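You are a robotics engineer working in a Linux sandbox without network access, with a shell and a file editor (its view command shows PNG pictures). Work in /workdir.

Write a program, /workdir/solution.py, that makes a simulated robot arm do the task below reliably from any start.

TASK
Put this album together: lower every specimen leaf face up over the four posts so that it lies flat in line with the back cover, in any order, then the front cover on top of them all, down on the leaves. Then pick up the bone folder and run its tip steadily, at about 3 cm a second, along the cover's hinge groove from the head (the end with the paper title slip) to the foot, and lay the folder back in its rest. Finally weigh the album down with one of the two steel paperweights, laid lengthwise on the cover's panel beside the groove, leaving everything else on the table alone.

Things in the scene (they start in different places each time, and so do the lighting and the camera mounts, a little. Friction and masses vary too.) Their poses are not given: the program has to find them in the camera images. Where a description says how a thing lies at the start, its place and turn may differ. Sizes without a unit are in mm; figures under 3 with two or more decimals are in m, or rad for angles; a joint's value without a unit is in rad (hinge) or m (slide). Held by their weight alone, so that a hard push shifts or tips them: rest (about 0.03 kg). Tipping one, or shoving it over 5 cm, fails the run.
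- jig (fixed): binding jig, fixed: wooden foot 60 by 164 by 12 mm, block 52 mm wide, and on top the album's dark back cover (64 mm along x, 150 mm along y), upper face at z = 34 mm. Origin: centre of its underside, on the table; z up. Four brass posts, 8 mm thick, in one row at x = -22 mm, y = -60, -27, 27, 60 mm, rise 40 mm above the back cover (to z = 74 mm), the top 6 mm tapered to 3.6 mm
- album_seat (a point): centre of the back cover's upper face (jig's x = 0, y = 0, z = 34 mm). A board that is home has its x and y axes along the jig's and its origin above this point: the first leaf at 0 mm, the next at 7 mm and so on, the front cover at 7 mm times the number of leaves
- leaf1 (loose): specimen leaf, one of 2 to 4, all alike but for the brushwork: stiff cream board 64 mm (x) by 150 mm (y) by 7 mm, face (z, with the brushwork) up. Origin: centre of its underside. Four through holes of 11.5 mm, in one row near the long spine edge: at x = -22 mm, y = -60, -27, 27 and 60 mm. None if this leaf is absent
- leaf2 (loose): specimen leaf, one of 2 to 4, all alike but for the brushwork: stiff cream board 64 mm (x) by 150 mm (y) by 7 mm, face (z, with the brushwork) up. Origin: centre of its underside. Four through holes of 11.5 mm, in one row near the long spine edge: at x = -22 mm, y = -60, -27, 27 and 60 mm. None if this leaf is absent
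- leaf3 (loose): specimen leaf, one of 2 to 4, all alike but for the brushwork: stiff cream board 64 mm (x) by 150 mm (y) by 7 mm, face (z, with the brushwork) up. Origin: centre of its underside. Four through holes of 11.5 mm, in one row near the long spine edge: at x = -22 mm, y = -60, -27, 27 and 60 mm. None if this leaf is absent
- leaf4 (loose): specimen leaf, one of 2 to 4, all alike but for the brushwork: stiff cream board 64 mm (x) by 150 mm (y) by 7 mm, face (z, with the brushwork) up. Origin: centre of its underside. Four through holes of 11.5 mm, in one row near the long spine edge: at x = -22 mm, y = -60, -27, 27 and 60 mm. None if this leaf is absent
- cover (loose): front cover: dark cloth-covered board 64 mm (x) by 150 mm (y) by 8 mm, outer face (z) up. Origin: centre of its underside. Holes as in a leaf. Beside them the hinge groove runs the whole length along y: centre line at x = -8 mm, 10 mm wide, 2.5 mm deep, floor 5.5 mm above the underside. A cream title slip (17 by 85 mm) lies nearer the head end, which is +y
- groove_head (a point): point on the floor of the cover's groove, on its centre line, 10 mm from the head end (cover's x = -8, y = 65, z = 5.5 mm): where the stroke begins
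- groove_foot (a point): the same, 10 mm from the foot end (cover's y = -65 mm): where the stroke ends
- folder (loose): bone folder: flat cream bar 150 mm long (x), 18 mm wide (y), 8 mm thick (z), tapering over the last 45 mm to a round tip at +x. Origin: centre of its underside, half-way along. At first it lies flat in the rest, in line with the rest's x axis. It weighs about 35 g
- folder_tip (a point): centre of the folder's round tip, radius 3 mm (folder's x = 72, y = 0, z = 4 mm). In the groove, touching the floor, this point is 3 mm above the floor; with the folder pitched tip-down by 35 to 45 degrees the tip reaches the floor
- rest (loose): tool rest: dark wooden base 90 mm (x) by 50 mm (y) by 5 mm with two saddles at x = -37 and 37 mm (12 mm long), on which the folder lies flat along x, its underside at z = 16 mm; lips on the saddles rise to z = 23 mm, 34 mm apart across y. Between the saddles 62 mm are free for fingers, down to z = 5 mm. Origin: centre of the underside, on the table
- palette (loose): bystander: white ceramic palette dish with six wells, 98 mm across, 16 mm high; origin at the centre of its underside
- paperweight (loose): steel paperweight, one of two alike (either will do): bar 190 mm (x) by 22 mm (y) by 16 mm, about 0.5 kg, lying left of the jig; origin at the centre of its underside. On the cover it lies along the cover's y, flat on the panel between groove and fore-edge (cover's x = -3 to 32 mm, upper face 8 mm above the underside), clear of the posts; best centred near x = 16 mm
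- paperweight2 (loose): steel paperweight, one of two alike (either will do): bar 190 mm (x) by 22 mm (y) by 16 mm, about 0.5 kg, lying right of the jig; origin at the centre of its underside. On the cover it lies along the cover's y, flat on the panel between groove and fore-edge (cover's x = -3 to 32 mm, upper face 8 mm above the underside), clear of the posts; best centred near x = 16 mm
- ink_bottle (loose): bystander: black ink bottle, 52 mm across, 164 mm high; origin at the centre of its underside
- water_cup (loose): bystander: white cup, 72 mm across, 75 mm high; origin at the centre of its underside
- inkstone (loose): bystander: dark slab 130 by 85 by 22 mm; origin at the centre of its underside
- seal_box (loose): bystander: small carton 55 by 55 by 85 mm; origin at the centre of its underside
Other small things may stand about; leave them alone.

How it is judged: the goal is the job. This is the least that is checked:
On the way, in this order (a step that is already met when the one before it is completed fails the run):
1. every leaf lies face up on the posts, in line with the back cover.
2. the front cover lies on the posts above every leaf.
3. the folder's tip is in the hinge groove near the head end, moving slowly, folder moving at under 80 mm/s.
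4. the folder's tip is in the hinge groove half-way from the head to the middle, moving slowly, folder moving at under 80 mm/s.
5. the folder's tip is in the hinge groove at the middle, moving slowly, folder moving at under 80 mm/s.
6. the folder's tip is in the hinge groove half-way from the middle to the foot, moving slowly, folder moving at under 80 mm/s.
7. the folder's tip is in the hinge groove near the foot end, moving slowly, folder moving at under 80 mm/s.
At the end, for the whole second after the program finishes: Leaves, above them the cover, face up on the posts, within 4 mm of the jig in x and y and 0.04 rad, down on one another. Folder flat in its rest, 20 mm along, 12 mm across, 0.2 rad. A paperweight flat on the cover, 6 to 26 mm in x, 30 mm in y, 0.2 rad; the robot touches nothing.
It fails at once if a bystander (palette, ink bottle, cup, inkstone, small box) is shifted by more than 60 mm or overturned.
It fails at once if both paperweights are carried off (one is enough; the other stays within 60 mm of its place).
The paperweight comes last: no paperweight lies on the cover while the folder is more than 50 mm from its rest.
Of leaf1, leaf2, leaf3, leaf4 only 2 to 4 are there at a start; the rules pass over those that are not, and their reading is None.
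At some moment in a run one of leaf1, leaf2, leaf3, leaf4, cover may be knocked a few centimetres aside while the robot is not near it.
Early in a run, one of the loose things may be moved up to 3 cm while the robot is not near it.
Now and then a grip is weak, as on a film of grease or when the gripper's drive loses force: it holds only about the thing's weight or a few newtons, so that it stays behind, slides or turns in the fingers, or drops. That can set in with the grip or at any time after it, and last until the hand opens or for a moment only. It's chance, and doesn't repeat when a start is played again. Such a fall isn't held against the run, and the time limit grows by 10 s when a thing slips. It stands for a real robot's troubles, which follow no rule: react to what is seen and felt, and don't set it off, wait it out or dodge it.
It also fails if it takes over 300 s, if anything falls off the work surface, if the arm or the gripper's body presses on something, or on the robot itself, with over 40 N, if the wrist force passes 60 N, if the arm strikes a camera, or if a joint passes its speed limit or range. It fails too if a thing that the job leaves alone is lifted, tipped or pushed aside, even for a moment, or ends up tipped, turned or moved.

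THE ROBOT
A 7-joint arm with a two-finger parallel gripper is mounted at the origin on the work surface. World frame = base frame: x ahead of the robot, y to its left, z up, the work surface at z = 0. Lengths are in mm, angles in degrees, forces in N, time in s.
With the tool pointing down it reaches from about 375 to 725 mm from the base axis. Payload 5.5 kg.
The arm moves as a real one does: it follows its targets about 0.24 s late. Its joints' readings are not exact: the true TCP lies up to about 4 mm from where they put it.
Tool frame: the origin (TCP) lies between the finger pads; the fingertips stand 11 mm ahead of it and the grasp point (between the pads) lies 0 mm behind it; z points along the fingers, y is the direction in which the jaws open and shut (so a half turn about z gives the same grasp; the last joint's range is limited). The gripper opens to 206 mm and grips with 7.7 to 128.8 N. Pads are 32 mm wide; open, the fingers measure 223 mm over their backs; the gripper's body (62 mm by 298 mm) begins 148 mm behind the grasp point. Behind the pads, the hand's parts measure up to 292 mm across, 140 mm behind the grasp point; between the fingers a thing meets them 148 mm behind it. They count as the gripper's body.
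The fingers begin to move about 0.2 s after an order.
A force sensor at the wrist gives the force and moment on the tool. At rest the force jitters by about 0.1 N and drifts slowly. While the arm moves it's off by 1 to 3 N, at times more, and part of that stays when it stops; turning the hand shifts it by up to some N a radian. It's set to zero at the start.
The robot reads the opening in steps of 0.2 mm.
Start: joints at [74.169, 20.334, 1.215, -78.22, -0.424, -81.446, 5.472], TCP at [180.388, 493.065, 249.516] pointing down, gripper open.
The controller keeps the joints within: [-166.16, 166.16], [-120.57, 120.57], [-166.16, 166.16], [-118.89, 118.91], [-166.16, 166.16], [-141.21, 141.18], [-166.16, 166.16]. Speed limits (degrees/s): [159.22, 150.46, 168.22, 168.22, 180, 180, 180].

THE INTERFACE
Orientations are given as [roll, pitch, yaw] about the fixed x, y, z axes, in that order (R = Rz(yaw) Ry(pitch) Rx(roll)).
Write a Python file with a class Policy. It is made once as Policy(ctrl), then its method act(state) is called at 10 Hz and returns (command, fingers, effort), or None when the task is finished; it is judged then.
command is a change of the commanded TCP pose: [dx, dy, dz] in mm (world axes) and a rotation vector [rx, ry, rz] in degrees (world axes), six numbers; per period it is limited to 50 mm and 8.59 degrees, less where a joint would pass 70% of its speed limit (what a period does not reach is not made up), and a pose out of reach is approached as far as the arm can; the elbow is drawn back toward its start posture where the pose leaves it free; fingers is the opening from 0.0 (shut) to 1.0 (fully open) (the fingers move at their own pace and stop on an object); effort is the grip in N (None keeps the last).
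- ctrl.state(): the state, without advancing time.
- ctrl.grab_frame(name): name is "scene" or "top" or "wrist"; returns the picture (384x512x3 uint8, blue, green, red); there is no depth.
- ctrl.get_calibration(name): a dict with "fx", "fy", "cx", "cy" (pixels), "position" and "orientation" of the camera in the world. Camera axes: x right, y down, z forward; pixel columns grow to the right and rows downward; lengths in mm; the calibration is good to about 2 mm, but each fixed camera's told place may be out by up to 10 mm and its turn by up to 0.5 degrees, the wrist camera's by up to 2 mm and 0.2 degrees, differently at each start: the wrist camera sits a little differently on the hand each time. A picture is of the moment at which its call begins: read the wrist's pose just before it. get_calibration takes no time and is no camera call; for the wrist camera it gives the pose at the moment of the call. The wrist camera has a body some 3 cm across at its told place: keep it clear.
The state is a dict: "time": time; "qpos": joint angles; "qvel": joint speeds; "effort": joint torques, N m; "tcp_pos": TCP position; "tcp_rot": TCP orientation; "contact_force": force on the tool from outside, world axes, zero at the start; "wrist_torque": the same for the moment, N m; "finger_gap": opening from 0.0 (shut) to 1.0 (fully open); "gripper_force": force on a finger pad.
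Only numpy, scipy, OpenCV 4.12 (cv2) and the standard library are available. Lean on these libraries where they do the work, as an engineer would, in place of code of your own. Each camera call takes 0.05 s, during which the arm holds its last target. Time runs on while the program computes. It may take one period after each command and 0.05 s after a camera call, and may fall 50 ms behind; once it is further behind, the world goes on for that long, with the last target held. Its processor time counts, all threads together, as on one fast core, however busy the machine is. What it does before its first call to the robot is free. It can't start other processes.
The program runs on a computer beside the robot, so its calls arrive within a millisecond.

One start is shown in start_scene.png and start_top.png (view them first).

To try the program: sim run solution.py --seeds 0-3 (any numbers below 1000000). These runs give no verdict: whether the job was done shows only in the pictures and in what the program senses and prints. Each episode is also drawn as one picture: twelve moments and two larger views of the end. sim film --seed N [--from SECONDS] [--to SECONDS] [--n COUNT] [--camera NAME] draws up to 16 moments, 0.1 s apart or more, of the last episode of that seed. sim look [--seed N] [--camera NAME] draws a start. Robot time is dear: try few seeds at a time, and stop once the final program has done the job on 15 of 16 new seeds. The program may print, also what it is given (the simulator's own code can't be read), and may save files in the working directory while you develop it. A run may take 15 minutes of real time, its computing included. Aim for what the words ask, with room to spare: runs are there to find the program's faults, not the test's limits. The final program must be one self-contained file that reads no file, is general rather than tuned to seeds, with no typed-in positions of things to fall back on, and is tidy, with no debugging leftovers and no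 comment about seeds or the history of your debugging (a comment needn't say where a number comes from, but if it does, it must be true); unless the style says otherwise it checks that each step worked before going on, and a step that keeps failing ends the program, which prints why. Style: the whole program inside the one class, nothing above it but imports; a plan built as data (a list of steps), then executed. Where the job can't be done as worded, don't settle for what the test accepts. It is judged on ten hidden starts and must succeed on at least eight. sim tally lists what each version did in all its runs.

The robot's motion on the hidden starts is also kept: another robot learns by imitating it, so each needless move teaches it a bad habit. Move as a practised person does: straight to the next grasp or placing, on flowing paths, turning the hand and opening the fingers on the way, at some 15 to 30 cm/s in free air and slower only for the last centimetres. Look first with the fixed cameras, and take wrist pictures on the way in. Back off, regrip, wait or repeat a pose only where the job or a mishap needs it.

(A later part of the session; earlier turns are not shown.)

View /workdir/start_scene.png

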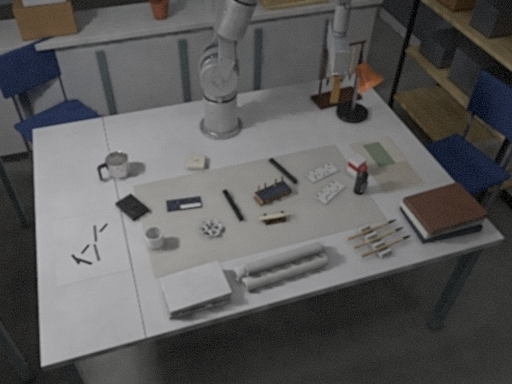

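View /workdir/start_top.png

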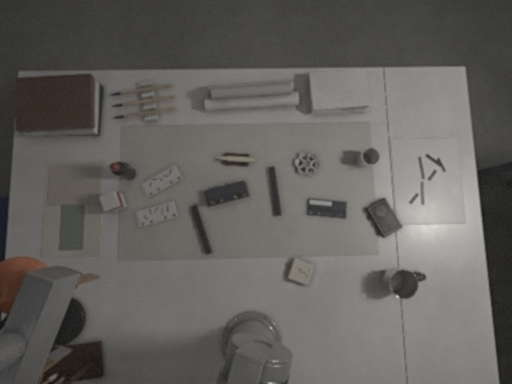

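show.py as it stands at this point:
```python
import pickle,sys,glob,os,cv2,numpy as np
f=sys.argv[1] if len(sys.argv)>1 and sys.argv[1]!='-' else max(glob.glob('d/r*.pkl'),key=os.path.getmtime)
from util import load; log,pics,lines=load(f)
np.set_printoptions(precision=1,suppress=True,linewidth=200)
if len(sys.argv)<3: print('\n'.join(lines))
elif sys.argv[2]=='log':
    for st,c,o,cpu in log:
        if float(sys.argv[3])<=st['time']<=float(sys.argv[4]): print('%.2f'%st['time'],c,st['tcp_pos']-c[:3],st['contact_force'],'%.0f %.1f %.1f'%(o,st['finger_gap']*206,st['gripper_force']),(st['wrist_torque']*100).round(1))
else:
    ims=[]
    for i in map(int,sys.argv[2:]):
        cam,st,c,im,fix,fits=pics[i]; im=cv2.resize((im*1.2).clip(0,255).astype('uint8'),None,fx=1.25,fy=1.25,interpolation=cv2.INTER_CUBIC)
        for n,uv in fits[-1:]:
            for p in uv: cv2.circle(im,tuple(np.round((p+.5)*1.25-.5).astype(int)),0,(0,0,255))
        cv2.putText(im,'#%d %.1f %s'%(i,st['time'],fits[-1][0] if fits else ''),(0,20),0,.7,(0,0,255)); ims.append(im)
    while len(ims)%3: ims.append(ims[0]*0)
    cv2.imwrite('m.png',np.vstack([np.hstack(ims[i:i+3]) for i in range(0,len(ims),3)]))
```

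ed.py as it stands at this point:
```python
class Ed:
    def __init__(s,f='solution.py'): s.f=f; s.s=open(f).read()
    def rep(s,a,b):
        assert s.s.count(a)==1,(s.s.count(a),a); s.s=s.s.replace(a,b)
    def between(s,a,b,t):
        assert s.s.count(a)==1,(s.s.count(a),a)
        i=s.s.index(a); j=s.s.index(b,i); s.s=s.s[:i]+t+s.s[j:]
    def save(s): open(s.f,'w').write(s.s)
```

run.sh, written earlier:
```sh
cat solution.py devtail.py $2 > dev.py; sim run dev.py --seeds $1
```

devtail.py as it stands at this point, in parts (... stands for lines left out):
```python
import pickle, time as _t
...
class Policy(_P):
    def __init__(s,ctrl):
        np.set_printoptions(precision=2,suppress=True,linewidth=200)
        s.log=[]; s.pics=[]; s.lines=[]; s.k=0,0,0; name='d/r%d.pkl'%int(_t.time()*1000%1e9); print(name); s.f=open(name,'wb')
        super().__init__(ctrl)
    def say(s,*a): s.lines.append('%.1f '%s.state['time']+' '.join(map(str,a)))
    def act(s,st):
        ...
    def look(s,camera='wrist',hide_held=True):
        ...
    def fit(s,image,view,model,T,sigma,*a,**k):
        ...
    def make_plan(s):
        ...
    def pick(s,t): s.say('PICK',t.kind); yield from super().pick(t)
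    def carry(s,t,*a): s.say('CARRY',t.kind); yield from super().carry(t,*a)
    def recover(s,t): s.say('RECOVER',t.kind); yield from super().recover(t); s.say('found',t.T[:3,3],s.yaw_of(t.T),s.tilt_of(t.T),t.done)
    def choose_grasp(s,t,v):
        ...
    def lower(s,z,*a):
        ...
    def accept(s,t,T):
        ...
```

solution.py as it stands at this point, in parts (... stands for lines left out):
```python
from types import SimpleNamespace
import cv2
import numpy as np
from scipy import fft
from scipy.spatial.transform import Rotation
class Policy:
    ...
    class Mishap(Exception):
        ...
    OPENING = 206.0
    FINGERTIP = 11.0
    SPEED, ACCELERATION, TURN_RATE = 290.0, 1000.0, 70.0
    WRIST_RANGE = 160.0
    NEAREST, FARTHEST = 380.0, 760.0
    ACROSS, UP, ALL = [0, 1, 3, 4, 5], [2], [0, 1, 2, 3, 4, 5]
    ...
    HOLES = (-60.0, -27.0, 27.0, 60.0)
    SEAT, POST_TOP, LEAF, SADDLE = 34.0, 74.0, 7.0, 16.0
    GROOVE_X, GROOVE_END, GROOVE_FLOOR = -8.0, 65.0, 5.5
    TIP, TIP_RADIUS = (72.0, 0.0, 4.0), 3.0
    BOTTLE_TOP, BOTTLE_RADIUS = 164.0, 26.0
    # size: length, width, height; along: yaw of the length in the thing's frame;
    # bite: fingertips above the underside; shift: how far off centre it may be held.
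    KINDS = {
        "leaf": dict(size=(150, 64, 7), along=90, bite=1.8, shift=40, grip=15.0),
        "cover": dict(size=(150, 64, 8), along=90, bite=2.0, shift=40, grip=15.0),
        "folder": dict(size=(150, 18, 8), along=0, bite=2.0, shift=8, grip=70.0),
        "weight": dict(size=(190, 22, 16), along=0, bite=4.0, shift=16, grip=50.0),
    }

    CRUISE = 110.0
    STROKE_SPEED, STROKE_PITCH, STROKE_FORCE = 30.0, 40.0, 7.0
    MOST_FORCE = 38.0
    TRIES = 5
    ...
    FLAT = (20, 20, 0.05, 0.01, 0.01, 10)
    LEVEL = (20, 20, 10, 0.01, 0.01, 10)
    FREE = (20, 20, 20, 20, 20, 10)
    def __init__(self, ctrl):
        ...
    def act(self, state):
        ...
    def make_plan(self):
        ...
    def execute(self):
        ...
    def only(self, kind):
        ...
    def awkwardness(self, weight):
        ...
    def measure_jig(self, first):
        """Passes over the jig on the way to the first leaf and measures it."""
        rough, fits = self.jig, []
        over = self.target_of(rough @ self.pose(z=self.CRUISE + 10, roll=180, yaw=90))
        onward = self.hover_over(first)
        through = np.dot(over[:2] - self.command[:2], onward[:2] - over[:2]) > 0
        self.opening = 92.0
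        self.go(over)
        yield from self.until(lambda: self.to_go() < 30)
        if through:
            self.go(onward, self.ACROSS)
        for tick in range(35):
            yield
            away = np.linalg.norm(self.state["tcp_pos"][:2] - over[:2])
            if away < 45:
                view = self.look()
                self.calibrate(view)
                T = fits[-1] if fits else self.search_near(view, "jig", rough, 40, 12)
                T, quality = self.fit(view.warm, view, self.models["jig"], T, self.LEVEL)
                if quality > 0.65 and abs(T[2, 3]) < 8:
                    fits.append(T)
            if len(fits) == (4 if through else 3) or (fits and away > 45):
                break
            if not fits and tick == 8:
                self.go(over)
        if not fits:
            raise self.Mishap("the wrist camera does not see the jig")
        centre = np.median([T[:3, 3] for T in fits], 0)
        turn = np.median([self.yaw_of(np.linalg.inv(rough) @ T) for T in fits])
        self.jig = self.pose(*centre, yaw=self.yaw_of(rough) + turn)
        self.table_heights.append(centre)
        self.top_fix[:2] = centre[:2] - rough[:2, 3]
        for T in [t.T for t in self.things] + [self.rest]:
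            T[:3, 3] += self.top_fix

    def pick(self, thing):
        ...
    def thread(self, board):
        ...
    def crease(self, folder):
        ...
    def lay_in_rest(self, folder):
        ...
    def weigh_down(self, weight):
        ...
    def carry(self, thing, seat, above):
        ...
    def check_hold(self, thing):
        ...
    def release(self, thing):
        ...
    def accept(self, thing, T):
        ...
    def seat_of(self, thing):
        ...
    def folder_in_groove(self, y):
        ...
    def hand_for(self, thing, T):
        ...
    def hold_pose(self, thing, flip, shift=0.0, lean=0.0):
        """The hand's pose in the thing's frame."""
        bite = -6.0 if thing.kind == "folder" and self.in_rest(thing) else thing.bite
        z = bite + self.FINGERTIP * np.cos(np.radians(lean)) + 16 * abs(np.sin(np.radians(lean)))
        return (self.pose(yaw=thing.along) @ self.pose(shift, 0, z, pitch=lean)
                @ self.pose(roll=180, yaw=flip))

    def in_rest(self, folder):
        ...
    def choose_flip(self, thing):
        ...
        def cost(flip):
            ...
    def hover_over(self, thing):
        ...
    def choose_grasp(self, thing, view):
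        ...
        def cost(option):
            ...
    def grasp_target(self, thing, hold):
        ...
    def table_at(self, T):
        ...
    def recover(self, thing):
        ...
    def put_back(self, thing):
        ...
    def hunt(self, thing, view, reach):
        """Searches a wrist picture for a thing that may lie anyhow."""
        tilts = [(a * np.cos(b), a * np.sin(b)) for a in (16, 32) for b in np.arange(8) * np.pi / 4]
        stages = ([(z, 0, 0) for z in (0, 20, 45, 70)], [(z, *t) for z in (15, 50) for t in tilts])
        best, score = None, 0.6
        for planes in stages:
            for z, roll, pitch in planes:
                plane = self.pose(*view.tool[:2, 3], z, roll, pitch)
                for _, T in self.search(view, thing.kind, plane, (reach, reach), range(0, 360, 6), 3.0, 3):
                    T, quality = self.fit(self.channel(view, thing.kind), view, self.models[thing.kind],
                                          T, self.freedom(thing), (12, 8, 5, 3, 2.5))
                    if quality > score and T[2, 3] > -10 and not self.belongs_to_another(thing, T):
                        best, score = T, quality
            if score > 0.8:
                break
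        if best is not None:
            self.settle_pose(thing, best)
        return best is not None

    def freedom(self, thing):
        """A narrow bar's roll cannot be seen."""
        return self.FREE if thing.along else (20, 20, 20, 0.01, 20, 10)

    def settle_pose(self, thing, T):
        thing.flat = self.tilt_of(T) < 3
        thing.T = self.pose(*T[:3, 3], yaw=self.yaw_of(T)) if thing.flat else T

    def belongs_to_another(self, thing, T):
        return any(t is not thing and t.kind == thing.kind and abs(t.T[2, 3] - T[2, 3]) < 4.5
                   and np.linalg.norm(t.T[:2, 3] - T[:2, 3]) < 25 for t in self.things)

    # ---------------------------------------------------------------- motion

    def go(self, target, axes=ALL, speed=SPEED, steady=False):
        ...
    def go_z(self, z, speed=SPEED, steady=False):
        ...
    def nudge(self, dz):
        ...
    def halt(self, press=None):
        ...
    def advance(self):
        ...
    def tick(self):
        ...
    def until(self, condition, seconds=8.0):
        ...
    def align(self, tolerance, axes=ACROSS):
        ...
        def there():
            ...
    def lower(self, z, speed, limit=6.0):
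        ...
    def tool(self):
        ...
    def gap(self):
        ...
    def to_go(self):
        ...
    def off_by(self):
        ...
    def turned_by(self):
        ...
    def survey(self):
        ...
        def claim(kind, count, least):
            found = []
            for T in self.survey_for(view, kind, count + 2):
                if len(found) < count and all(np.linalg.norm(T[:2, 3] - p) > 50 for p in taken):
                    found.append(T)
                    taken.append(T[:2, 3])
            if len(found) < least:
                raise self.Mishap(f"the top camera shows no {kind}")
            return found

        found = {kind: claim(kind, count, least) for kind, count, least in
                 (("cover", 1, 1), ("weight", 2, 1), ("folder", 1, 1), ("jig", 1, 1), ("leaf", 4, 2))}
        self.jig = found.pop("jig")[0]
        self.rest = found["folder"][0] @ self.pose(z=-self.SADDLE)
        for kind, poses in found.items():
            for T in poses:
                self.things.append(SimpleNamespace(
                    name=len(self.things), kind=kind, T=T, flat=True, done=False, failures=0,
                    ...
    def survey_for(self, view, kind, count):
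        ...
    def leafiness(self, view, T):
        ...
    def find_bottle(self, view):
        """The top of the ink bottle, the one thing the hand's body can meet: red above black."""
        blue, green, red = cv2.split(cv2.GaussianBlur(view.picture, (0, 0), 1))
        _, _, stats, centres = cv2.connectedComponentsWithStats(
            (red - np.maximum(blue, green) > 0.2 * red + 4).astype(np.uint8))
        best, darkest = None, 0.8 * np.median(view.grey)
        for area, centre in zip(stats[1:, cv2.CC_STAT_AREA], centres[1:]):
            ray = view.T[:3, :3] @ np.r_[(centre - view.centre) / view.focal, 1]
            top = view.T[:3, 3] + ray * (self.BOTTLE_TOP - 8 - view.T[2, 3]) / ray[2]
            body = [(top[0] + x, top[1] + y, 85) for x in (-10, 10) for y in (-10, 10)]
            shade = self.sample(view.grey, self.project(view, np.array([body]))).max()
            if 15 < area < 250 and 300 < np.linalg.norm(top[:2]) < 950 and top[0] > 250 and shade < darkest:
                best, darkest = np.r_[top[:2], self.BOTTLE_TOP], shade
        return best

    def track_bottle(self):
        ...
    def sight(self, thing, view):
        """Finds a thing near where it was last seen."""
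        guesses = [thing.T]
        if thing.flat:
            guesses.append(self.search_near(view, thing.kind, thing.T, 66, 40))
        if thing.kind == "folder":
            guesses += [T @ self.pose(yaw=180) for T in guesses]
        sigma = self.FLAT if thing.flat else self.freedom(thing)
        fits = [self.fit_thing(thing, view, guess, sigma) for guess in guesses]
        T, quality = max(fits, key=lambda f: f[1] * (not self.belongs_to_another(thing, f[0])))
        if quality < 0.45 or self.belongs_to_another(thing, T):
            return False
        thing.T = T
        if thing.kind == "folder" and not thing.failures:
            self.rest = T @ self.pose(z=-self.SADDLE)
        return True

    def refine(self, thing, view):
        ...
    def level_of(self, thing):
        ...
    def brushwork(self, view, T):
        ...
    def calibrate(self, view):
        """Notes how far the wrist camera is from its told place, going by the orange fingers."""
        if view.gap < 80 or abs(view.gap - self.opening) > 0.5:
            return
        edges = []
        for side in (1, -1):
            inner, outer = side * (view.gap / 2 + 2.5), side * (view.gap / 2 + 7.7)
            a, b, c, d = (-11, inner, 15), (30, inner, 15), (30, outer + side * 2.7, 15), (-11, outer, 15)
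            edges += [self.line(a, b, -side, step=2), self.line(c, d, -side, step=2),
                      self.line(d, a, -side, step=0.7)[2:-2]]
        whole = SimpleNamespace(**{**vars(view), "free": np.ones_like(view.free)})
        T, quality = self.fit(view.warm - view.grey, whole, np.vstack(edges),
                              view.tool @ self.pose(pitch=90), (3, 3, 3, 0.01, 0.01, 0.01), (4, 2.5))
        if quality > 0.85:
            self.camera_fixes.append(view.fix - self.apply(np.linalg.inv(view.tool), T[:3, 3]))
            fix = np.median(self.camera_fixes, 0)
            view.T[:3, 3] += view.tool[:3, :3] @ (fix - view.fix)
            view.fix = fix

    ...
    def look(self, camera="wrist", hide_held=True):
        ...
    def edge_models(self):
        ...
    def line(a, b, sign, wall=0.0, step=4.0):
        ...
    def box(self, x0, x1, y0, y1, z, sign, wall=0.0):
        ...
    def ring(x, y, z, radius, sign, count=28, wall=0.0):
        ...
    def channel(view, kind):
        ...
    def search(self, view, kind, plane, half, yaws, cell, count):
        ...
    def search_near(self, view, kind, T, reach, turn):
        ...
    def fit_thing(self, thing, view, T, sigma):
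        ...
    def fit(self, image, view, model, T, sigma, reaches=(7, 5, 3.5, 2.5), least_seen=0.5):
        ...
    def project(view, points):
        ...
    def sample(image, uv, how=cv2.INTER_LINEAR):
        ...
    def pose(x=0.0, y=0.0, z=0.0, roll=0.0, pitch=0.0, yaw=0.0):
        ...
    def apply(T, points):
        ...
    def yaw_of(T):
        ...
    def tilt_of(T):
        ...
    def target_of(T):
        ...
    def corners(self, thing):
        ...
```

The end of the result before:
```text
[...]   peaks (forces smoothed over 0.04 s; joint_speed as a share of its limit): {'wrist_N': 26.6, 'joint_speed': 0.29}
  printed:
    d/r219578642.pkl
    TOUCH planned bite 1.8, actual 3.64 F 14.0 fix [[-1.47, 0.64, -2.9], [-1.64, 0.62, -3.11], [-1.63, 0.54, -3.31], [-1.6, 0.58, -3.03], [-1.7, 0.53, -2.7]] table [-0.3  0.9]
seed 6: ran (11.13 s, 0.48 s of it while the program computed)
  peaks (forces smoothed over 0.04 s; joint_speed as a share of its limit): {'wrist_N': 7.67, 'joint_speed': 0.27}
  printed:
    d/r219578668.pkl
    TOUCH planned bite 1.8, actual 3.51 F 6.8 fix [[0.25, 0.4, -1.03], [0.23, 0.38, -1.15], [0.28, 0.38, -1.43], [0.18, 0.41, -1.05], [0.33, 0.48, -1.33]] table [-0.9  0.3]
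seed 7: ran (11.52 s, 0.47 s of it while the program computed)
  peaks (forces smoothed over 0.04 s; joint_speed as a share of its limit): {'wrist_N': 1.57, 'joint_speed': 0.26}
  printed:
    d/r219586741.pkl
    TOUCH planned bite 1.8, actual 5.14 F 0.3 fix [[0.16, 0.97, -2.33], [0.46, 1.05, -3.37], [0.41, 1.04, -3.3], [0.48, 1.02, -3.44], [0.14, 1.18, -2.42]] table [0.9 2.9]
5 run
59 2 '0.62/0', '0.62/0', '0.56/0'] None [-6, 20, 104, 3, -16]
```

```bash
cd /workdir; python3 show.py d/r219586741.pkl;  python3 show.py d/r219586741.pkl log 8 12; for f in 632 630 642 668; do python3 show.py d/r219578$f.pkl | grep -E "fit"; done; python3 show.py d/r219586741.pkl 1 2 3 4 5 6; python3 - <<'E'
import cv2
im=cv2.imread('looks/t59.png'); m=cv2.imread('m.png'); m[-480:,-640:]=cv2.resize(im[100:220,40:200],(640,480)); cv2.imwrite('m.png',m)
E
```

View /workdir/m.png

```text
0.0 bottle [614.98 444.04 164.  ] jig [420.1   77.28   0.  ] [('cover', array([364., 344.]), -6), ('weight', array([560., 283.]), 0), ('weight', array([576., -67.]), 4), ('folder', array([552., 135.]), 99), ('leaf', array([520., 401.]), 6), ('leaf', array([ 440., -389.]), -23), ('leaf', array([ 663., -175.]), 10), ('leaf', array([ 514., -196.]), 38)]
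0.0 CPU 0.47
3.0    cal q 1.00 gap 92.0 [ 0.16  0.97 -2.33]
3.0    fit measure_jig #1 q 0.92 [418.41  75.31   0.11] yaw -9.50 tilt 0.0 d [ 0.65 -0.21  0.11] rel [-23.57  21.88 129.41]
3.2    cal q 1.00 gap 92.0 [ 0.46  1.05 -3.37]
3.2    fit measure_jig #2 q 0.94 [418.5   75.93   0.82] yaw -9.53 tilt 0.0 d [-0.01  0.63  0.71] rel [ -7.21  10.55 124.48]
3.3    cal q 1.00 gap 92.0 [ 0.41  1.04 -3.3 ]
3.3    fit measure_jig #3 q 0.94 [418.56  76.25   1.52] yaw -9.49 tilt 0.0 d [-0.    0.32  0.7 ] rel [  4.67   2.39 121.43]
3.5    cal q 0.99 gap 92.0 [ 0.48  1.02 -3.44]
3.5    fit measure_jig #4 q 0.95 [418.53  76.39   1.03] yaw -9.52 tilt 0.0 d [-0.05  0.13 -0.49] rel [ 15.8   -3.71 120.41]
3.5 PICK leaf
5.3    fit sight #5 q 0.98 [ 434.45 -386.5     0.  ] yaw -23.56 tilt 0.0 d [-4.89  2.39  0.  ] rel [-38.32  11.7  110.15]
5.3    fit sight #5 q 0.98 [ 434.44 -386.5     0.  ] yaw -23.55 tilt 0.0 d [-0.9   0.39  0.  ] rel [-38.32  11.68 110.15]
5.3    hold [ 0.   0.  12.8] lean 0
5.7    cal q 1.00 gap 92.0 [ 0.14  1.18 -2.42]
5.7    fit refine #6 q 1.00 [ 434.96 -385.69    2.93] yaw -23.53 tilt 0.0 d [0.14 0.95 2.01] rel [-6.84  1.25 84.45]
5.7    fit refine #6 q 1.00 [ 434.96 -385.69    2.93] yaw -23.53 tilt 0.0 d [0.14 0.95 0.  ] rel [-6.84  1.25 84.45]
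8.03 [ 435.  -385.7   13.9  180.     0.    66.5] [0.2 0.4 1.2] [ 0.1 -0.2  0.5] 77 77.0 0.0 [1.2 2.5 1.6]
8.12 [ 435.  -385.7   13.6  180.     0.    66.5] [0.2 0.4 1.2] [-0.   0.3  0.3] 77 77.0 0.0 [2.9 1.7 0.8]
8.22 [ 435.  -385.7   13.4  180.     0.    66.5] [0.2 0.4 1.2] [0.2 0.  0.1] 77 77.0 0.0 [2.  2.8 0.1]
8.32 [ 435.  -385.7   13.1  180.     0.    66.5] [0.2 0.4 1.2] [-0. -0. -0.] 77 77.0 0.0 [1.5 2.5 0.8]
8.43 [ 435.  -385.7   12.9  180.     0.    66.5] [0.2 0.4 1.2] [0.1 0.2 0.1] 77 77.0 0.0 [2.5 2.3 0.3]
8.53 [ 435.  -385.7   12.6  180.     0.    66.5] [0.2 0.4 1.2] [-0.   0.2  0.2] 77 77.0 0.0 [1.6 2.4 0.8]
8.62 [ 435.  -385.7   12.4  180.     0.    66.5] [0.1 0.4 1.2] [0.2 0.1 0.3] 77 77.0 0.0 [ 2.7  2.3 -0. ]
8.72 [ 435.  -385.7   12.1  180.     0.    66.5] [0.2 0.4 1.2] [ 0.3 -0.1  0.4] 77 77.0 0.0 [ 2.5  2.  -1.5]
8.82 [ 435.  -385.7   11.9  180.     0.    66.5] [0.2 0.4 1.2] [ 0.3 -0.1 -0.1] 77 77.0 0.0 [ 2.7  2.7 -0.2]
8.93 [ 435.  -385.7   11.6  180.     0.    66.5] [0.2 0.4 1.2] [-0.1 -0.   0. ] 77 77.0 0.0 [ 2.3  1.8 -0.8]
9.03 [ 435.  -385.7   11.4  180.     0.    66.5] [0.2 0.4 1.2] [ 0.1  0.2 -0.1] 77 77.0 0.0 [ 1.9  2.  -0.3]
9.12 [ 435.  -385.7   11.1  180.     0.    66.5] [0.2 0.4 1.2] [ 0.1 -0.1 -0.2] 77 77.0 0.0 [2.8 2.6 0.3]
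9.22 [ 435.  -385.7   10.9  180.     0.    66.5] [0.2 0.4 1.2] [0.1 0.2 0. ] 77 77.0 0.0 [1.  1.6 1. ]
9.32 [ 435.  -385.7   10.6  180.     0.    66.5] [0.2 0.4 1.2] [0.2 0.1 0.1] 77 77.0 0.0 [ 4.   2.7 -0.1]
9.43 [ 435.  -385.7   10.4  180.     0.    66.5] [0.2 0.4 1.2] [-0.  -0.1 -0.2] 77 77.0 0.0 [ 1.5  2.  -0.8]
9.53 [ 435.  -385.7   10.1  180.     0.    66.5] [0.2 0.4 1.2] [-0.3 -0.1 -0.1] 77 77.0 0.0 [1.7 2.5 0. ]
9.62 [ 435.  -385.7    9.9  180.     0.    66.5] [0.2 0.4 1.2] [-0.3  0.   0.2] 77 77.0 0.0 [ 1.8  2.6 -0.6]
9.72 [ 435.  -385.7    9.7  180.     0.    66.5] [0.2 0.4 1.1] [-0.1  0.1  0.1] 77 77.0 0.0 [1.9 2.3 0.5]
9.82 [ 435.  -385.7   13.6  180.     0.    66.5] [ 0.2  0.4 -3. ] [-0.1 -0.   0.2] 77 77.0 0.0 [2.1 2.5 0.2]
9.93 [ 435.  -385.7   13.6  180.     0.    66.5] [ 0.1  0.4 -3.2] [-0.1 -0.2  0. ] 77 77.0 0.0 [ 2.1  4.1 -0.1]
10.03 [ 435.  -385.7   13.6  180.     0.    66.5] [ 0.5  0.1 -2.6] [-0.2  0.6 -0.2] 77 77.0 0.0 [ 2.7  3.2 -0.3]
10.12 [ 435.  -385.7   13.6  180.     0.    66.5] [ 1.2 -0.5 -1.2] [0.1 0.5 0.1] 77 77.0 0.0 [3.  1.5 0.1]
10.22 [ 435.  -385.7   13.6  180.     0.    66.5] [ 1.4 -0.6 -0.2] [-0.1  0.4 -0.3] 77 77.0 0.0 [ 0.9  2.4 -0.7]
3.9    fit measure_jig #1 q 0.95 [511.33 -81.07  -1.6 ] yaw 2.66 tilt 0.0 d [-0.06 -1.91 -1.6 ] rel [-25.5   15.12 130.93]
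4.1    fit measure_jig #2 q 0.95 [511.36 -80.67  -1.22] yaw 2.64 tilt 0.0 d [0.05 0.4  0.38] rel [-13.42   4.94 127.  ]
4.2    fit measure_jig #3 q 0.95 [511.39 -80.31  -0.58] yaw 2.67 tilt 0.0 d [0.04 0.36 0.64] rel [ -6.2   -0.89 123.59]
6.0    fit sight #5 q 1.00 [642.97 233.92  -0.  ] yaw -0.98 tilt 0.0 d [-1.22  1.01 -0.  ] rel [ 39.06  10.74 109.47]
6.0    fit sight #5 q 1.00 [642.97 233.93  -0.  ] yaw -0.98 tilt 0.0 d [-1.22 -0.99 -0.  ] rel [ 39.06  10.74 109.47]
6.3    fit refine #6 q 1.00 [642.99 233.96   0.1 ] yaw -1.03 tilt 0.0 d [0.02 0.04 1.32] rel [10.85  1.84 96.15]
6.3    fit refine #6 q 1.00 [642.99 233.96   0.1 ] yaw -1.03 tilt 0.0 d [0.02 0.03 0.  ] rel [10.84  1.84 96.15]
3.6    fit measure_jig #1 q 0.94 [437.08 -53.49  -2.16] yaw -14.60 tilt 0.0 d [ 1.94 -2.01 -2.16] rel [-25.03  30.45 132.11]
3.8    fit measure_jig #2 q 0.94 [437.12 -52.74  -0.89] yaw -14.51 tilt 0.0 d [-0.14  0.73  1.27] rel [-11.26  19.32 127.3 ]
4.0    fit measure_jig #3 q 0.92 [437.18 -52.32   0.23] yaw -14.46 tilt 0.0 d [-0.05  0.42  1.12] rel [ -2.42   9.57 123.71]
4.1    fit measure_jig #4 q 0.90 [437.23 -52.21   0.02] yaw -14.53 tilt 0.0 d [ 0.02  0.12 -0.2 ] rel [  6.94  -0.72 121.99]
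5.5    fit sight #5 q 1.00 [ 540.91 -407.65   -0.  ] yaw -7.99 tilt 0.0 d [ 3.13 -0.2  -0.  ] rel [-39.86  16.42 109.54]
5.5    fit sight #5 q 1.00 [ 540.92 -407.65   -0.  ] yaw -7.99 tilt 0.0 d [ 1.13 -0.2  -0.  ] rel [-39.86  16.42 109.54]
5.9    fit refine #6 q 1.00 [ 541.25 -407.58   -0.08] yaw -7.98 tilt 0.0 d [0.32 0.12 0.35] rel [-7.59  7.24 86.54]
5.9    fit refine #6 q 1.00 [ 541.25 -407.58   -0.08] yaw -7.98 tilt 0.0 d [0.32 0.12 0.  ] rel [-7.59  7.23 86.54]
3.3    fit measure_jig #1 q 0.94 [423.01 -13.    -0.9 ] yaw -7.74 tilt 0.0 d [-0.03 -1.54 -0.9 ] rel [-38.41  24.58 131.87]
3.5    fit measure_jig #2 q 0.95 [423.08 -12.54  -0.48] yaw -7.72 tilt 0.0 d [0.01 0.47 0.42] rel [-19.31  14.12 127.64]
3.6    fit measure_jig #3 q 0.96 [423.18 -12.21  -0.02] yaw -7.69 tilt 0.0 d [0.05 0.34 0.46] rel [ -5.29   8.28 124.61]
3.8    fit measure_jig #4 q 0.95 [423.26 -11.87   0.28] yaw -7.76 tilt 0.0 d [0.04 0.34 0.3 ] rel [ 10.33   5.29 122.84]
4.8    fit sight #5 q 1.00 [ 375.27 -271.7     0.  ] yaw 6.40 tilt 0.0 d [2.31 3.94 0.  ] rel [-25.37  -4.1  108.4 ]
4.8    fit sight #5 q 1.00 [ 375.27 -271.7     0.  ] yaw 6.40 tilt 0.0 d [ 0.31 -0.06  0.  ] rel [-25.37  -4.1  108.4 ]
5.0    fit refine #6 q 1.00 [ 375.47 -271.43    0.88] yaw 6.42 tilt 0.0 d [0.23 0.25 1.13] rel [-6.63  4.32 97.42]
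5.0    fit refine #6 q 1.00 [ 375.47 -271.43    0.88] yaw 6.42 tilt 0.0 d [ 0.23  0.25 -0.  ] rel [-6.62  4.33 97.42]
3.2    fit measure_jig #1 q 0.93 [474.98  51.6   -1.28] yaw -4.50 tilt 0.0 d [ 0.06 -1.4  -1.28] rel [-27.48  28.26 133.79]
3.4    fit measure_jig #2 q 0.95 [474.93  52.21  -0.63] yaw -4.49 tilt 0.0 d [-0.1   0.61  0.65] rel [-12.23  16.55 128.52]
3.5    fit measure_jig #3 q 0.94 [474.94  52.15  -1.2 ] yaw -4.51 tilt 0.0 d [ 0.01 -0.05 -0.57] rel [ -3.42   8.02 125.82]
3.7    fit measure_jig #4 q 0.94 [474.95  52.56  -0.49] yaw -4.45 tilt 0.0 d [-0.02  0.41  0.71] rel [  6.9    2.2  122.72]
5.4    fit sight #5 q 1.00 [ 489.6  -359.78    0.  ] yaw -17.14 tilt 0.0 d [-4.2   5.05  0.  ] rel [-31.13   1.85 109.24]
5.4    fit sight #5 q 1.00 [ 489.6  -359.78    0.  ] yaw -17.14 tilt 0.0 d [-0.2  -0.95  0.  ] rel [-31.13   1.86 109.24]
5.6    fit refine #6 q 1.00 [ 489.8  -359.65    0.31] yaw -17.16 tilt 0.0 d [0.15 0.18 1.23] rel [-11.84  -2.1  102.96]
5.6    fit refine #6 q 1.00 [ 489.8  -359.65    0.31] yaw -17.16 tilt 0.0 d [ 0.15  0.19 -0.  ] rel [-11.83  -2.1  102.96]
```

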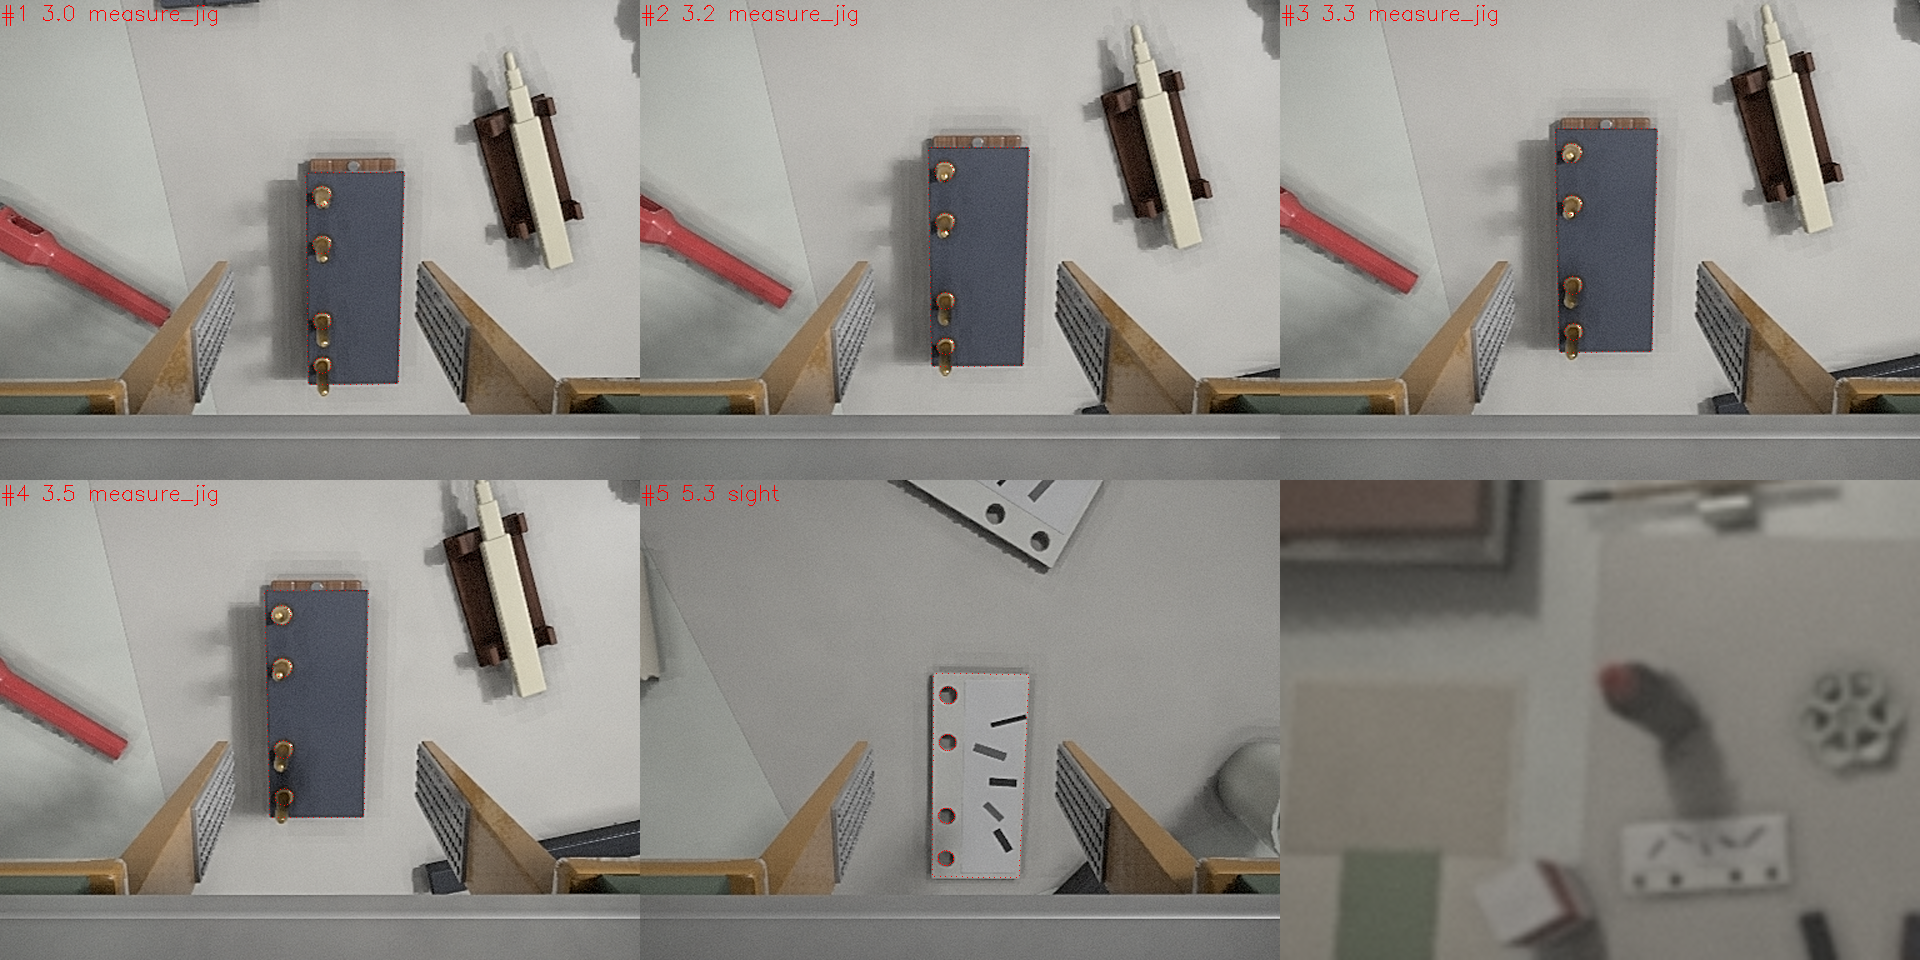

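```bash
cd /workdir; python3 - <<'E'
from ed import Ed
e=Ed()
e.rep("side * (view.gap / 2 + 2.5), side * (view.gap / 2 + 7.7)","side * (view.gap / 2 + 2.15), side * (view.gap / 2 + 7.35)")
e.rep("            a, b, c, d = (-11, inner, 15), (30, inner, 15), (30, outer + side * 2.7, 15), (-11, outer, 15)\n",
"            a, b, c, d = np.c_[[(-11, inner), (30, inner), (30, outer + side * 2.7), (-11, outer)], [15.4] * 4]\n")
e.rep("along=90, bite=1.8","along=90, bite=1.3")
e.rep("along=90, bite=2.0","along=90, bite=1.6")
e.rep("along=0, bite=2.0","along=0, bite=1.6")
e.rep('''        centre = np.median([T[:3, 3] for T in fits], 0)
''','''        centre = np.mean([T[:3, 3] for T in fits[-2:]], 0)
''')
e.rep("else thing.bite\n","else thing.bite\n        bite -= 0.6 * min(thing.failures, 2)\n")
e.rep("> 0.2 * red + 4)","> 0.14 * red + 4)")
e.rep("if 15 < area < 250","if 10 < area < 250")
e.rep("if quality < 0.45 or self.belongs","if quality < 0.4 or self.belongs")
e.rep('''            self.settle_pose(thing, best)
''','''            self.settle_pose(thing, view, best, score)
''')
e.between("    def settle_pose(","    def belongs_to_another",'''    def settle_pose(self, thing, view, T, quality):
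        """Takes a found thing to lie flat on what is under it, if that fits the picture as well."""
        thing.flat = self.tilt_of(T) < 3
        thing.T = self.pose(*T[:3, 3], yaw=self.yaw_of(T)) if thing.flat else T
        level = self.table_at(T)
        if (abs(self.apply(np.linalg.inv(self.jig), T[:3, 3])[:2]) < (32, 75)).all():
            level = self.seat_of(self.only("cover"))[2, 3] + (0 if thing.along else self.only("cover").size[2])
        elif (abs(self.apply(np.linalg.inv(self.rest), T[:3, 3])[:2]) < (37, 15)).all():
            level += self.SADDLE
        eye = view.T[:3, 3]
        place = eye + (T[:3, 3] - eye) * (level - eye[2]) / (T[2, 3] - eye[2])
        flat, match = self.fit_thing(thing, view, self.pose(*place, yaw=self.yaw_of(T)), self.FLAT)
        if match > quality - 0.1:
            thing.T, thing.flat = flat, True

''')
e.rep("                    name=len(self.things), kind=kind,","                    name=len(self.things), kind=kind,")
e.save()
E
python3 t5.py 0 100 | awk -F'] ' '{print $1" "$2}' | grep -oE "^[0-9]+|\[[0-9]+\. +[0-9]+\. 164|None|FAIL.*" | paste -sd' ' | sed 's/\. 164/]/g'
sh run.sh 0,3,7,15 2>&1 | grep -v drawn
```

```text
0 [658. 439] 1 [595. 376] 2 [657. 417] 3 [696. 444] 4 [633. 433] 5 [643. 388] 6 [634. 444] 7 [641. 413] 8 [649. 397] 9 [631. 405] 10 [636. 412] 11 [657. 373] 12 [620. 451] 13 [637. 435] 14 [634. 396] 15 [696. 431] 16 [643. 350] 17 [648. 442] 18 [682. 363] 19 [669. 453] 20 [658. 420] 21 [625. 422] 22 [633. 417] 23 [690. 387] 24 [657. 375] 25 [613. 398] 26 [682. 404] 27 [667. 390] 28 [632. 410] 29 [585. 401] 30 [640. 385] 31 [647. 398] 32 [653. 450] 33 [606. 420] 34 [651. 396] 35 [614. 394] 36 [647. 424] 37 [597. 416] 38 [658. 424] 39 [673. 449] 40 [607. 409] 41 [677. 424] 42 [684. 463] 43 [596. 456] 44 [615. 450] 45 [621. 390] 46 [676. 445] 47 [648. 442] 48 [655. 369] 49 [629. 428] 50 [689. 440] 51 [641. 375] 52 [633. 411] 53 [612. 430] 54 [666. 434] 55 [633. 369] 56 [609. 407] 57 [670. 438] 58 [618.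 380] 59 [664. 411] 60 [694. 439] 61 [629. 402] 62 [652. 416] 63 [644. 486] 64 [637. 400] 65 [657. 400] 66 [663. 418] 67 [667. 480] 68 [620. 420] 69 [685. 416] 70 [630. 409] 71 [639. 436] 72 [636. 431] 73 [620. 422] 74 [594. 464] 75 [640. 428] 76 [680. 430] 77 [681. 421] 78 [671. 432] 79 [708. 289] 80 [665. 420] 81 [654. 419] 82 [675. 424] 83 [625. 396] 84 [705. 426] 85 [593. 458] 86 [606. 376] 87 [634. 448] 88 [607. 423] 89 [626. 409] 90 [604. 425] 91 [657. 437] 92 [648. 447] 93 [613. 423] 94 [659. 469] 95 [672. 392] 96 [613. 449] 97 [621. 416] 98 [698. 417] 99 [674. 457]
seed 0: ran (86.29 s, 2.84 s of it while the program computed)
  peaks (forces smoothed over 0.04 s; joint_speed as a share of its limit): {'wrist_N': 22.3, 'joint_speed': 0.46}
  printed:
    d/r219737940.pkl
    44.1 s: crease folder: it slipped out of the fingers
    48.9 s: pick folder: the fingers closed to 1 mm
    51.4 s: pick folder: it does not look right from close by
    70.2 s: weigh_down weight: it slipped out of the fingers
    76.2 s: pick weight: the fingers closed to 1 mm
    84.8 s: album of 4 leaves finished
seed 3: stopped at 300.01 s: out of time (300.01 s, 0.47 s of it while the program computed)
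  peaks (forces smoothed over 0.04 s; joint_speed as a share of its limit): {'wrist_N': 32.44, 'joint_speed': 0.42}
  printed:
    d/r219737941.pkl
seed 7: ran (68.18 s, 0.48 s of it while the program computed)
  peaks (forces smoothed over 0.04 s; joint_speed as a share of its limit): {'wrist_N': 24.62, 'joint_speed': 0.5}
  printed:
    d/r219737940.pkl
    66.7 s: album of 4 leaves finished
seed 15: ran (83.75 s, 0.65 s of it while the program computed)
  peaks (forces smoothed over 0.04 s; joint_speed as a share of its limit): {'wrist_N': 28.48, 'joint_speed': 0.38}
  printed:
    d/r219738067.pkl
    39.2 s: crease folder: it has turned in the fingers
    50.8 s: crease folder: it has turned in the fingers
    82.3 s: album of 3 leaves finished
4 run
```

```bash
cd /workdir; sed -i "s/name='d\/r%d.pkl'%int(_t.time()\*1000%1e9)/name='d\/r%d.pkl'%int(abs(ctrl.get_calibration('top')['position'][0])*1000%1e5)/" devtail.py; grep -c "get_calibration('top')" devtail.py; python3 show.py d/r219737941.pkl | grep -v " cal " | tail -40; python3 show.py d/r219738067.pkl | grep -v " cal " | awk '$1>30'
```

```text
1
21.9    fit release #15 q 0.87 [511.47 -80.29  41.12] yaw 2.58 tilt 0.6 d [ 0.19 -0.14 -0.04] rel [ 0.64  1.21 37.6 ]
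21.9    accept True [0.06 0.24 2.23] yaw -0.07 tilt 0.6
21.9 PICK leaf
24.4    fit sight #17 q 1.00 [584.29 408.28  -0.  ] yaw 11.96 tilt 0.0 d [ 0.01  0.17 -0.  ] rel [ 40.19  13.38 114.98]
24.4    fit sight #17 q 1.00 [584.29 408.28  -0.  ] yaw 11.96 tilt 0.0 d [ 0.01  0.17 -0.  ] rel [ 40.19  13.38 114.98]
24.4    hold [ -0.  -16.   12.3] lean 0
24.6    fit refine #18 q 1.00 [584.34 408.08  -1.62] yaw 11.96 tilt 0.0 d [ 0.01 -0.21 -0.57] rel [ 19.46   5.93 110.45]
24.6    fit refine #18 q 1.00 [584.34 408.08  -1.62] yaw 11.96 tilt 0.0 d [ 0.01 -0.21  0.  ] rel [ 19.46   5.93 110.45]
25.9    lower left 1.2 dF [0.59 1.27 3.92] err [ 0.65 -0.8   1.17]
26.2    fit pick #19 q 1.00 [584.73 408.76  -1.62] yaw 11.98 tilt 0.0 d [0.53 0.59 0.  ] rel [16.96 -0.23 13.1 ]
26.2 CARRY leaf
28.9    fit check_hold #20 q 0.88 [520.93   4.98  94.58] yaw 4.36 tilt 0.6 d [ 0.06 -0.01 -0.2 ] rel [16.95 -0.17 13.3 ]
30.6    lower left 1.5 dF [1.53 0.66 2.83] err [-0.22  0.63  1.49]
31.4    fit release #21 q 0.90 [511.69 -79.6   46.81] yaw 2.56 tilt 0.2 d [ 0.5   0.26 -2.17] rel [17.21  1.79 37.2 ]
31.4    accept True [ 0.31  0.93 -0.05] yaw -0.09 tilt 0.2
31.4 PICK cover
33.0    fit sight #22 q 0.66 [ 448.81 -398.28    0.  ] yaw -20.14 tilt 0.0 d [-2.93  2.66  0.  ] rel [-39.7    1.8  111.61]
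33.0    fit sight #22 q 0.92 [ 450.4  -393.95   -0.  ] yaw -20.08 tilt 0.0 d [-0.87  1.28 -0.  ] rel [-35.09   2.1  111.59]
33.0    hold [ 0.   0.  12.6] lean 0
33.1    fit refine #23 q 0.87 [ 450.58 -394.34   -1.34] yaw -20.12 tilt 0.0 d [ 0.3  -0.31  0.66] rel [-10.6    1.02 106.77]
33.1    fit refine #23 q 0.87 [ 450.57 -394.36   -1.34] yaw -20.12 tilt 0.0 d [ 0.3  -0.33 -0.  ] rel [-10.62   1.03 106.77]
34.3    lower left 1.2 dF [2.32 1.85 2.44] err [0.52 0.43 1.18]
34.6    fit pick #24 q 0.91 [ 450.18 -393.68   -1.34] yaw -20.14 tilt 0.0 d [-0.6  0.5  0. ] rel [-0.05 -0.35 12.29]
34.6 CARRY cover
36.4    fit check_hold #25 q 0.88 [ 491.97 -164.03   94.54] yaw -3.50 tilt 0.6 d [0.07 0.01 0.02] rel [-0.04 -0.29 12.27]
38.0    lower left 1.4 dF [1.02 0.87 1.19] err [-0.24  0.33  1.44]
38.8    fit release #26 q 0.84 [511.39 -80.05  54.29] yaw 2.69 tilt 0.2 d [ 0.23  0.14 -1.59] rel [-0.05  0.1  35.98]
38.8    accept True [-0.01  0.49  0.45] yaw 0.04 tilt 0.2
38.8 PICK folder
39.8    fit sight #27 q 0.91 [ 699.7  -109.62   16.  ] yaw 79.59 tilt 0.0 d [3.68 1.76 0.  ] rel [-1.91 37.33 96.8 ]
39.8    fit sight #27 q 0.90 [ 699.71 -109.62   16.  ] yaw 79.61 tilt 0.0 d [-0.31 -0.25  0.  ] rel [-1.91 37.34 96.8 ]
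39.8    fit sight #27 q 0.58 [ 698.82 -111.62   16.  ] yaw -104.27 tilt 0.0 d [-1.56 -2.25 -0.  ] rel [-4.01 36.72 96.79]
39.8    fit sight #27 q 0.59 [ 698.78 -111.65   16.  ] yaw -104.28 tilt 0.0 d [ 2.48 -0.28 -0.  ] rel [-4.05 36.69 96.79]
39.8    hold [0. 0. 5.] lean 0
40.0    fit refine #28 q 0.94 [ 699.9  -110.43   14.03] yaw 79.37 tilt 0.0 d [-0.76 -0.34 -0.  ] rel [-1.73 11.44 94.86]
41.2    lower left 1.3 dF [1.66 1.76 2.05] err [ 0.11 -0.71  1.3 ]
41.5    fit pick #29 q 0.91 [ 699.63 -110.7    14.03] yaw 79.26 tilt 0.0 d [-0.32  0.22  0.  ] rel [ 0.39 -0.28  5.53]
41.5 CARRY folder
42.9    fit check_hold #30 q 0.48 [595.07 -90.25 128.39] yaw 88.09 tilt 22.1 d [-0.69  0.17 -0.39] rel [-0.3  -0.45  5.92]
43.3    fit crease #31 q 0.80 [515.78 -81.67  54.83] yaw 2.55 tilt 0.0 d [ 4.32 -1.82  0.99] rel [39.38  0.05 71.48]
31.0    lower left 1.4 dF [1.86 0.7  1.84] err [0.16 0.55 1.44]
31.3    fit pick #24 q 0.95 [ 617.73 -264.39   -0.25] yaw 7.20 tilt 0.0 d [-0.05  1.06 -0.  ] rel [ 1.02 -0.25 13.46]
31.3 CARRY cover
32.7    fit check_hold #25 q 0.95 [ 521.76 -149.68   98.14] yaw -6.14 tilt 0.9 d [ 0.04 -0.29 -0.89] rel [ 0.74 -0.21 14.35]
34.4    lower left 1.1 dF [0.81 1.75 1.6 ] err [ 0.03 -0.12  1.1 ]
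35.2    fit release #26 q 0.88 [455.58 -66.18  59.06] yaw -15.91 tilt 1.5 d [0.58 0.15 0.36] rel [-0.02  2.53 35.4 ]
35.2    accept True [0.64 0.05 2.06] yaw -0.05 tilt 1.5
35.2 PICK folder
36.2    fit sight #27 q 0.64 [638.94 -44.83  16.  ] yaw 86.90 tilt 0.0 d [-3.51  0.39 -0.  ] rel [ 1.07 36.72 94.71]
36.2    fit sight #27 q 0.48 [643.37 -29.46  16.  ] yaw 89.06 tilt 0.0 d [ 0.   -1.52 -0.  ] rel [16.75 39.89 94.74]
36.2    fit sight #27 q 0.33 [642.69 -44.56  16.  ] yaw -88.77 tilt 0.0 d [3.11 3.35 0.  ] rel [ 1.64 40.44 94.72]
36.2    fit sight #27 q 0.40 [640.28 -29.27  16.  ] yaw -97.20 tilt 0.0 d [-0.09 -1.57 -0.  ] rel [16.69 36.79 94.73]
36.2    hold [0. 0. 5.] lean 0
36.5    fit refine #28 q 0.88 [639.5  -42.28  15.08] yaw 87.48 tilt 0.0 d [ 2.58 -0.42 -0.  ] rel [-3.97  4.61 88.16]
37.6    lower left 1.4 dF [0.92 1.04 3.53] err [0.11 0.2  1.43]
37.9    fit pick #29 q 0.97 [639.46 -43.5   15.08] yaw 86.99 tilt 0.0 d [-1.23 -0.01  0.  ] rel [-1.2  -0.54  5.87]
37.9 CARRY folder
39.2    fit check_hold #30 q 0.32 [551.03 -48.55 127.68] yaw 82.57 tilt 17.9 d [-0.47  0.08 -0.21] rel [-1.67 -0.62  6.08]
39.2 RECOVER folder
46.3    lower left 1.2 dF [1.6  1.95 1.02] err [0.15 0.36 1.19]
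47.7    fit settle_pose #31 q 0.93 [638.7  -42.82  15.08] yaw 87.72 tilt 0.0 d [ 1.15 -0.01  0.  ] rel [ -2.05  -0.74 131.84]
47.7 found [638.7  -42.82  15.08] 87.72131885594051 3.078324659199975e-06 False
47.7 PICK folder
47.7    fit sight #32 q 0.88 [638.97 -42.65  15.08] yaw 87.67 tilt 0.0 d [ 0.18 -0.26 -0.  ] rel [ -0.41   0.99 132.77]
47.7    fit sight #32 q 0.88 [638.97 -42.65  15.08] yaw 87.67 tilt 0.0 d [ 0.18 -0.26 -0.  ] rel [ -0.41   0.99 132.77]
47.7    fit sight #32 q 0.45 [638.95 -44.56  15.08] yaw -92.46 tilt 0.0 d [ 1.73  0.32 -0.  ] rel [ -2.33   1.05 132.77]
47.7    fit sight #32 q 0.45 [638.95 -44.56  15.08] yaw -92.46 tilt 0.0 d [ 1.73  0.32 -0.  ] rel [ -2.33   1.05 132.77]
47.7    hold [0.  0.  4.4] lean 0
47.7    fit refine #33 q 0.87 [639.03 -42.37  15.07] yaw 87.72 tilt 0.0 d [ 0.28 -0.05  0.  ] rel [  0.21   0.94 133.19]
47.7 CPU 0.16
49.3    lower left 1.1 dF [2.96 1.44 5.26] err [0.62 0.4  1.1 ]
49.6    fit pick #34 q 1.00 [638.75 -42.82  15.07] yaw 87.24 tilt 0.0 d [-0.46  0.26  0.  ] rel [-0.82 -0.52  4.96]
49.6 CARRY folder
50.8    fit check_hold #35 q 0.36 [550.68 -47.57 127.81] yaw 82.67 tilt 18.0 d [-0.58 -0.02 -0.06] rel [-1.4  -0.51  5.02]
50.8 RECOVER folder
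58.0    lower left 1.2 dF [2.19 2.34 1.34] err [0.15 0.36 1.2 ]
59.4    fit settle_pose #36 q 0.94 [637.94 -42.29  15.08] yaw 87.72 tilt 0.0 d [ 1.33 -0.02 -0.  ] rel [ -2.18  -0.74 131.82]
59.4 found [637.94 -42.29  15.08] 87.72007907478005 4.00455336570039e-06 False
59.4 PICK folder
59.4    fit sight #37 q 0.91 [638.27 -42.07  15.08] yaw 87.74 tilt 0.0 d [ 0.24 -0.32 -0.  ] rel [ -0.6    1.03 132.7 ]
59.4    fit sight #37 q 0.91 [638.27 -42.06  15.08] yaw 87.74 tilt 0.0 d [-1.76 -0.32 -0.  ] rel [ -0.6    1.03 132.7 ]
59.4    fit sight #37 q 0.46 [638.19 -43.94  15.08] yaw -92.62 tilt 0.0 d [ 1.64  0.32 -0.  ] rel [ -2.48   1.02 132.69]
59.4    fit sight #37 q 0.46 [638.2  -43.93  15.08] yaw -92.60 tilt 0.0 d [ 3.63  0.33 -0.  ] rel [ -2.47   1.03 132.69]
59.4    hold [0.  0.  3.8] lean 0
59.4    fit refine #38 q 0.92 [638.34 -42.22  15.07] yaw 87.69 tilt 0.0 d [-0.15 -0.07 -0.  ] rel [ -0.38   1.02 133.11]
59.4 CPU 0.16
60.9    lower left 1.1 dF [2.38 2.32 3.33] err [0.6  0.41 1.09]
61.2    fit pick #39 q 0.97 [637.97 -42.56  15.07] yaw 87.17 tilt 0.0 d [-0.36  0.36  0.  ] rel [-0.71 -0.61  4.36]
61.2 CARRY folder
62.5    fit check_hold #40 q 0.45 [550.05 -47.44 127.74] yaw 82.63 tilt 17.8 d [-0.55  0.11 -0.29] rel [-1.26 -0.72  4.64]
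63.0    fit crease #41 q 0.75 [458.2  -64.32  58.21] yaw -15.88 tilt 0.0 d [2.01 2.51 1.22] rel [33.51  0.17 69.66]
69.8    fit check_hold #42 q 0.52 [ 421.04 -179.21  107.38] yaw 78.60 tilt 39.9 d [-1.38  0.02  0.01] rel [-2.1  -0.64  4.34]
69.8 CARRY folder
71.1    fit check_hold #43 q 0.42 [ 547.45 -103.25  140.57] yaw 83.16 tilt 16.5 d [-0.55  0.09 -0.25] rel [-1.26 -0.71  4.6 ]
72.7    lower left 3.1 dF [ 1.71  4.32 13.55] err [ 0.56  0.55 -0.3 ]
73.5    fit release #44 q 0.89 [641.07 -42.24  15.78] yaw 87.79 tilt 0.3 d [-0.48 -1.02 -3.02] rel [ 0.76  2.44 37.67]
73.5    accept True [ 0.11 -1.56  0.7 ] yaw 0.31 tilt 0.3
73.5 PICK weight
75.5    fit sight #45 q 0.58 [ 449.33 -212.04   -0.  ] yaw 168.87 tilt 0.0 d [ 1.12  0.04 -0.  ] rel [-26.71  23.22 106.55]
75.5    fit sight #45 q 0.58 [ 449.33 -212.04   -0.  ] yaw 168.87 tilt 0.0 d [ 1.12  0.04 -0.  ] rel [-26.71  23.22 106.55]
75.5    hold [ 0.  0. 15.] lean 0
75.8    fit refine #46 q 0.94 [ 449.79 -211.73   -0.94] yaw 168.87 tilt 0.0 d [-0.39 -0.39 -0.  ] rel [-7.32  6.57 86.76]
77.2    lower left 0.9 dF [1.81 1.44 1.6 ] err [-0.01  0.43  0.89]
77.5    fit pick #47 q 0.78 [ 451.58 -211.35   -0.94] yaw 168.87 tilt 0.0 d [-1.68 -0.71 -0.  ] rel [ 2.93 -0.32 13.43]
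77.5 CARRY weight
79.8    fit check_hold #48 q 0.91 [ 466.9  -103.63   91.48] yaw -125.96 tilt 1.7 d [ 0.06  0.1  -1.17] rel [ 2.87 -0.21 14.59]
81.5    lower left 0.7 dF [2.87 1.92 1.85] err [-1.72  0.45  0.66]
82.3    fit release #49 q 0.76 [475.93 -69.9   63.54] yaw -106.35 tilt 0.7 d [ 0.48  4.4  -3.62] rel [ 2.14  2.38 40.3 ]
82.3    accept True [ 0.51  2.58 -2.67] yaw -0.46 tilt 0.7
```

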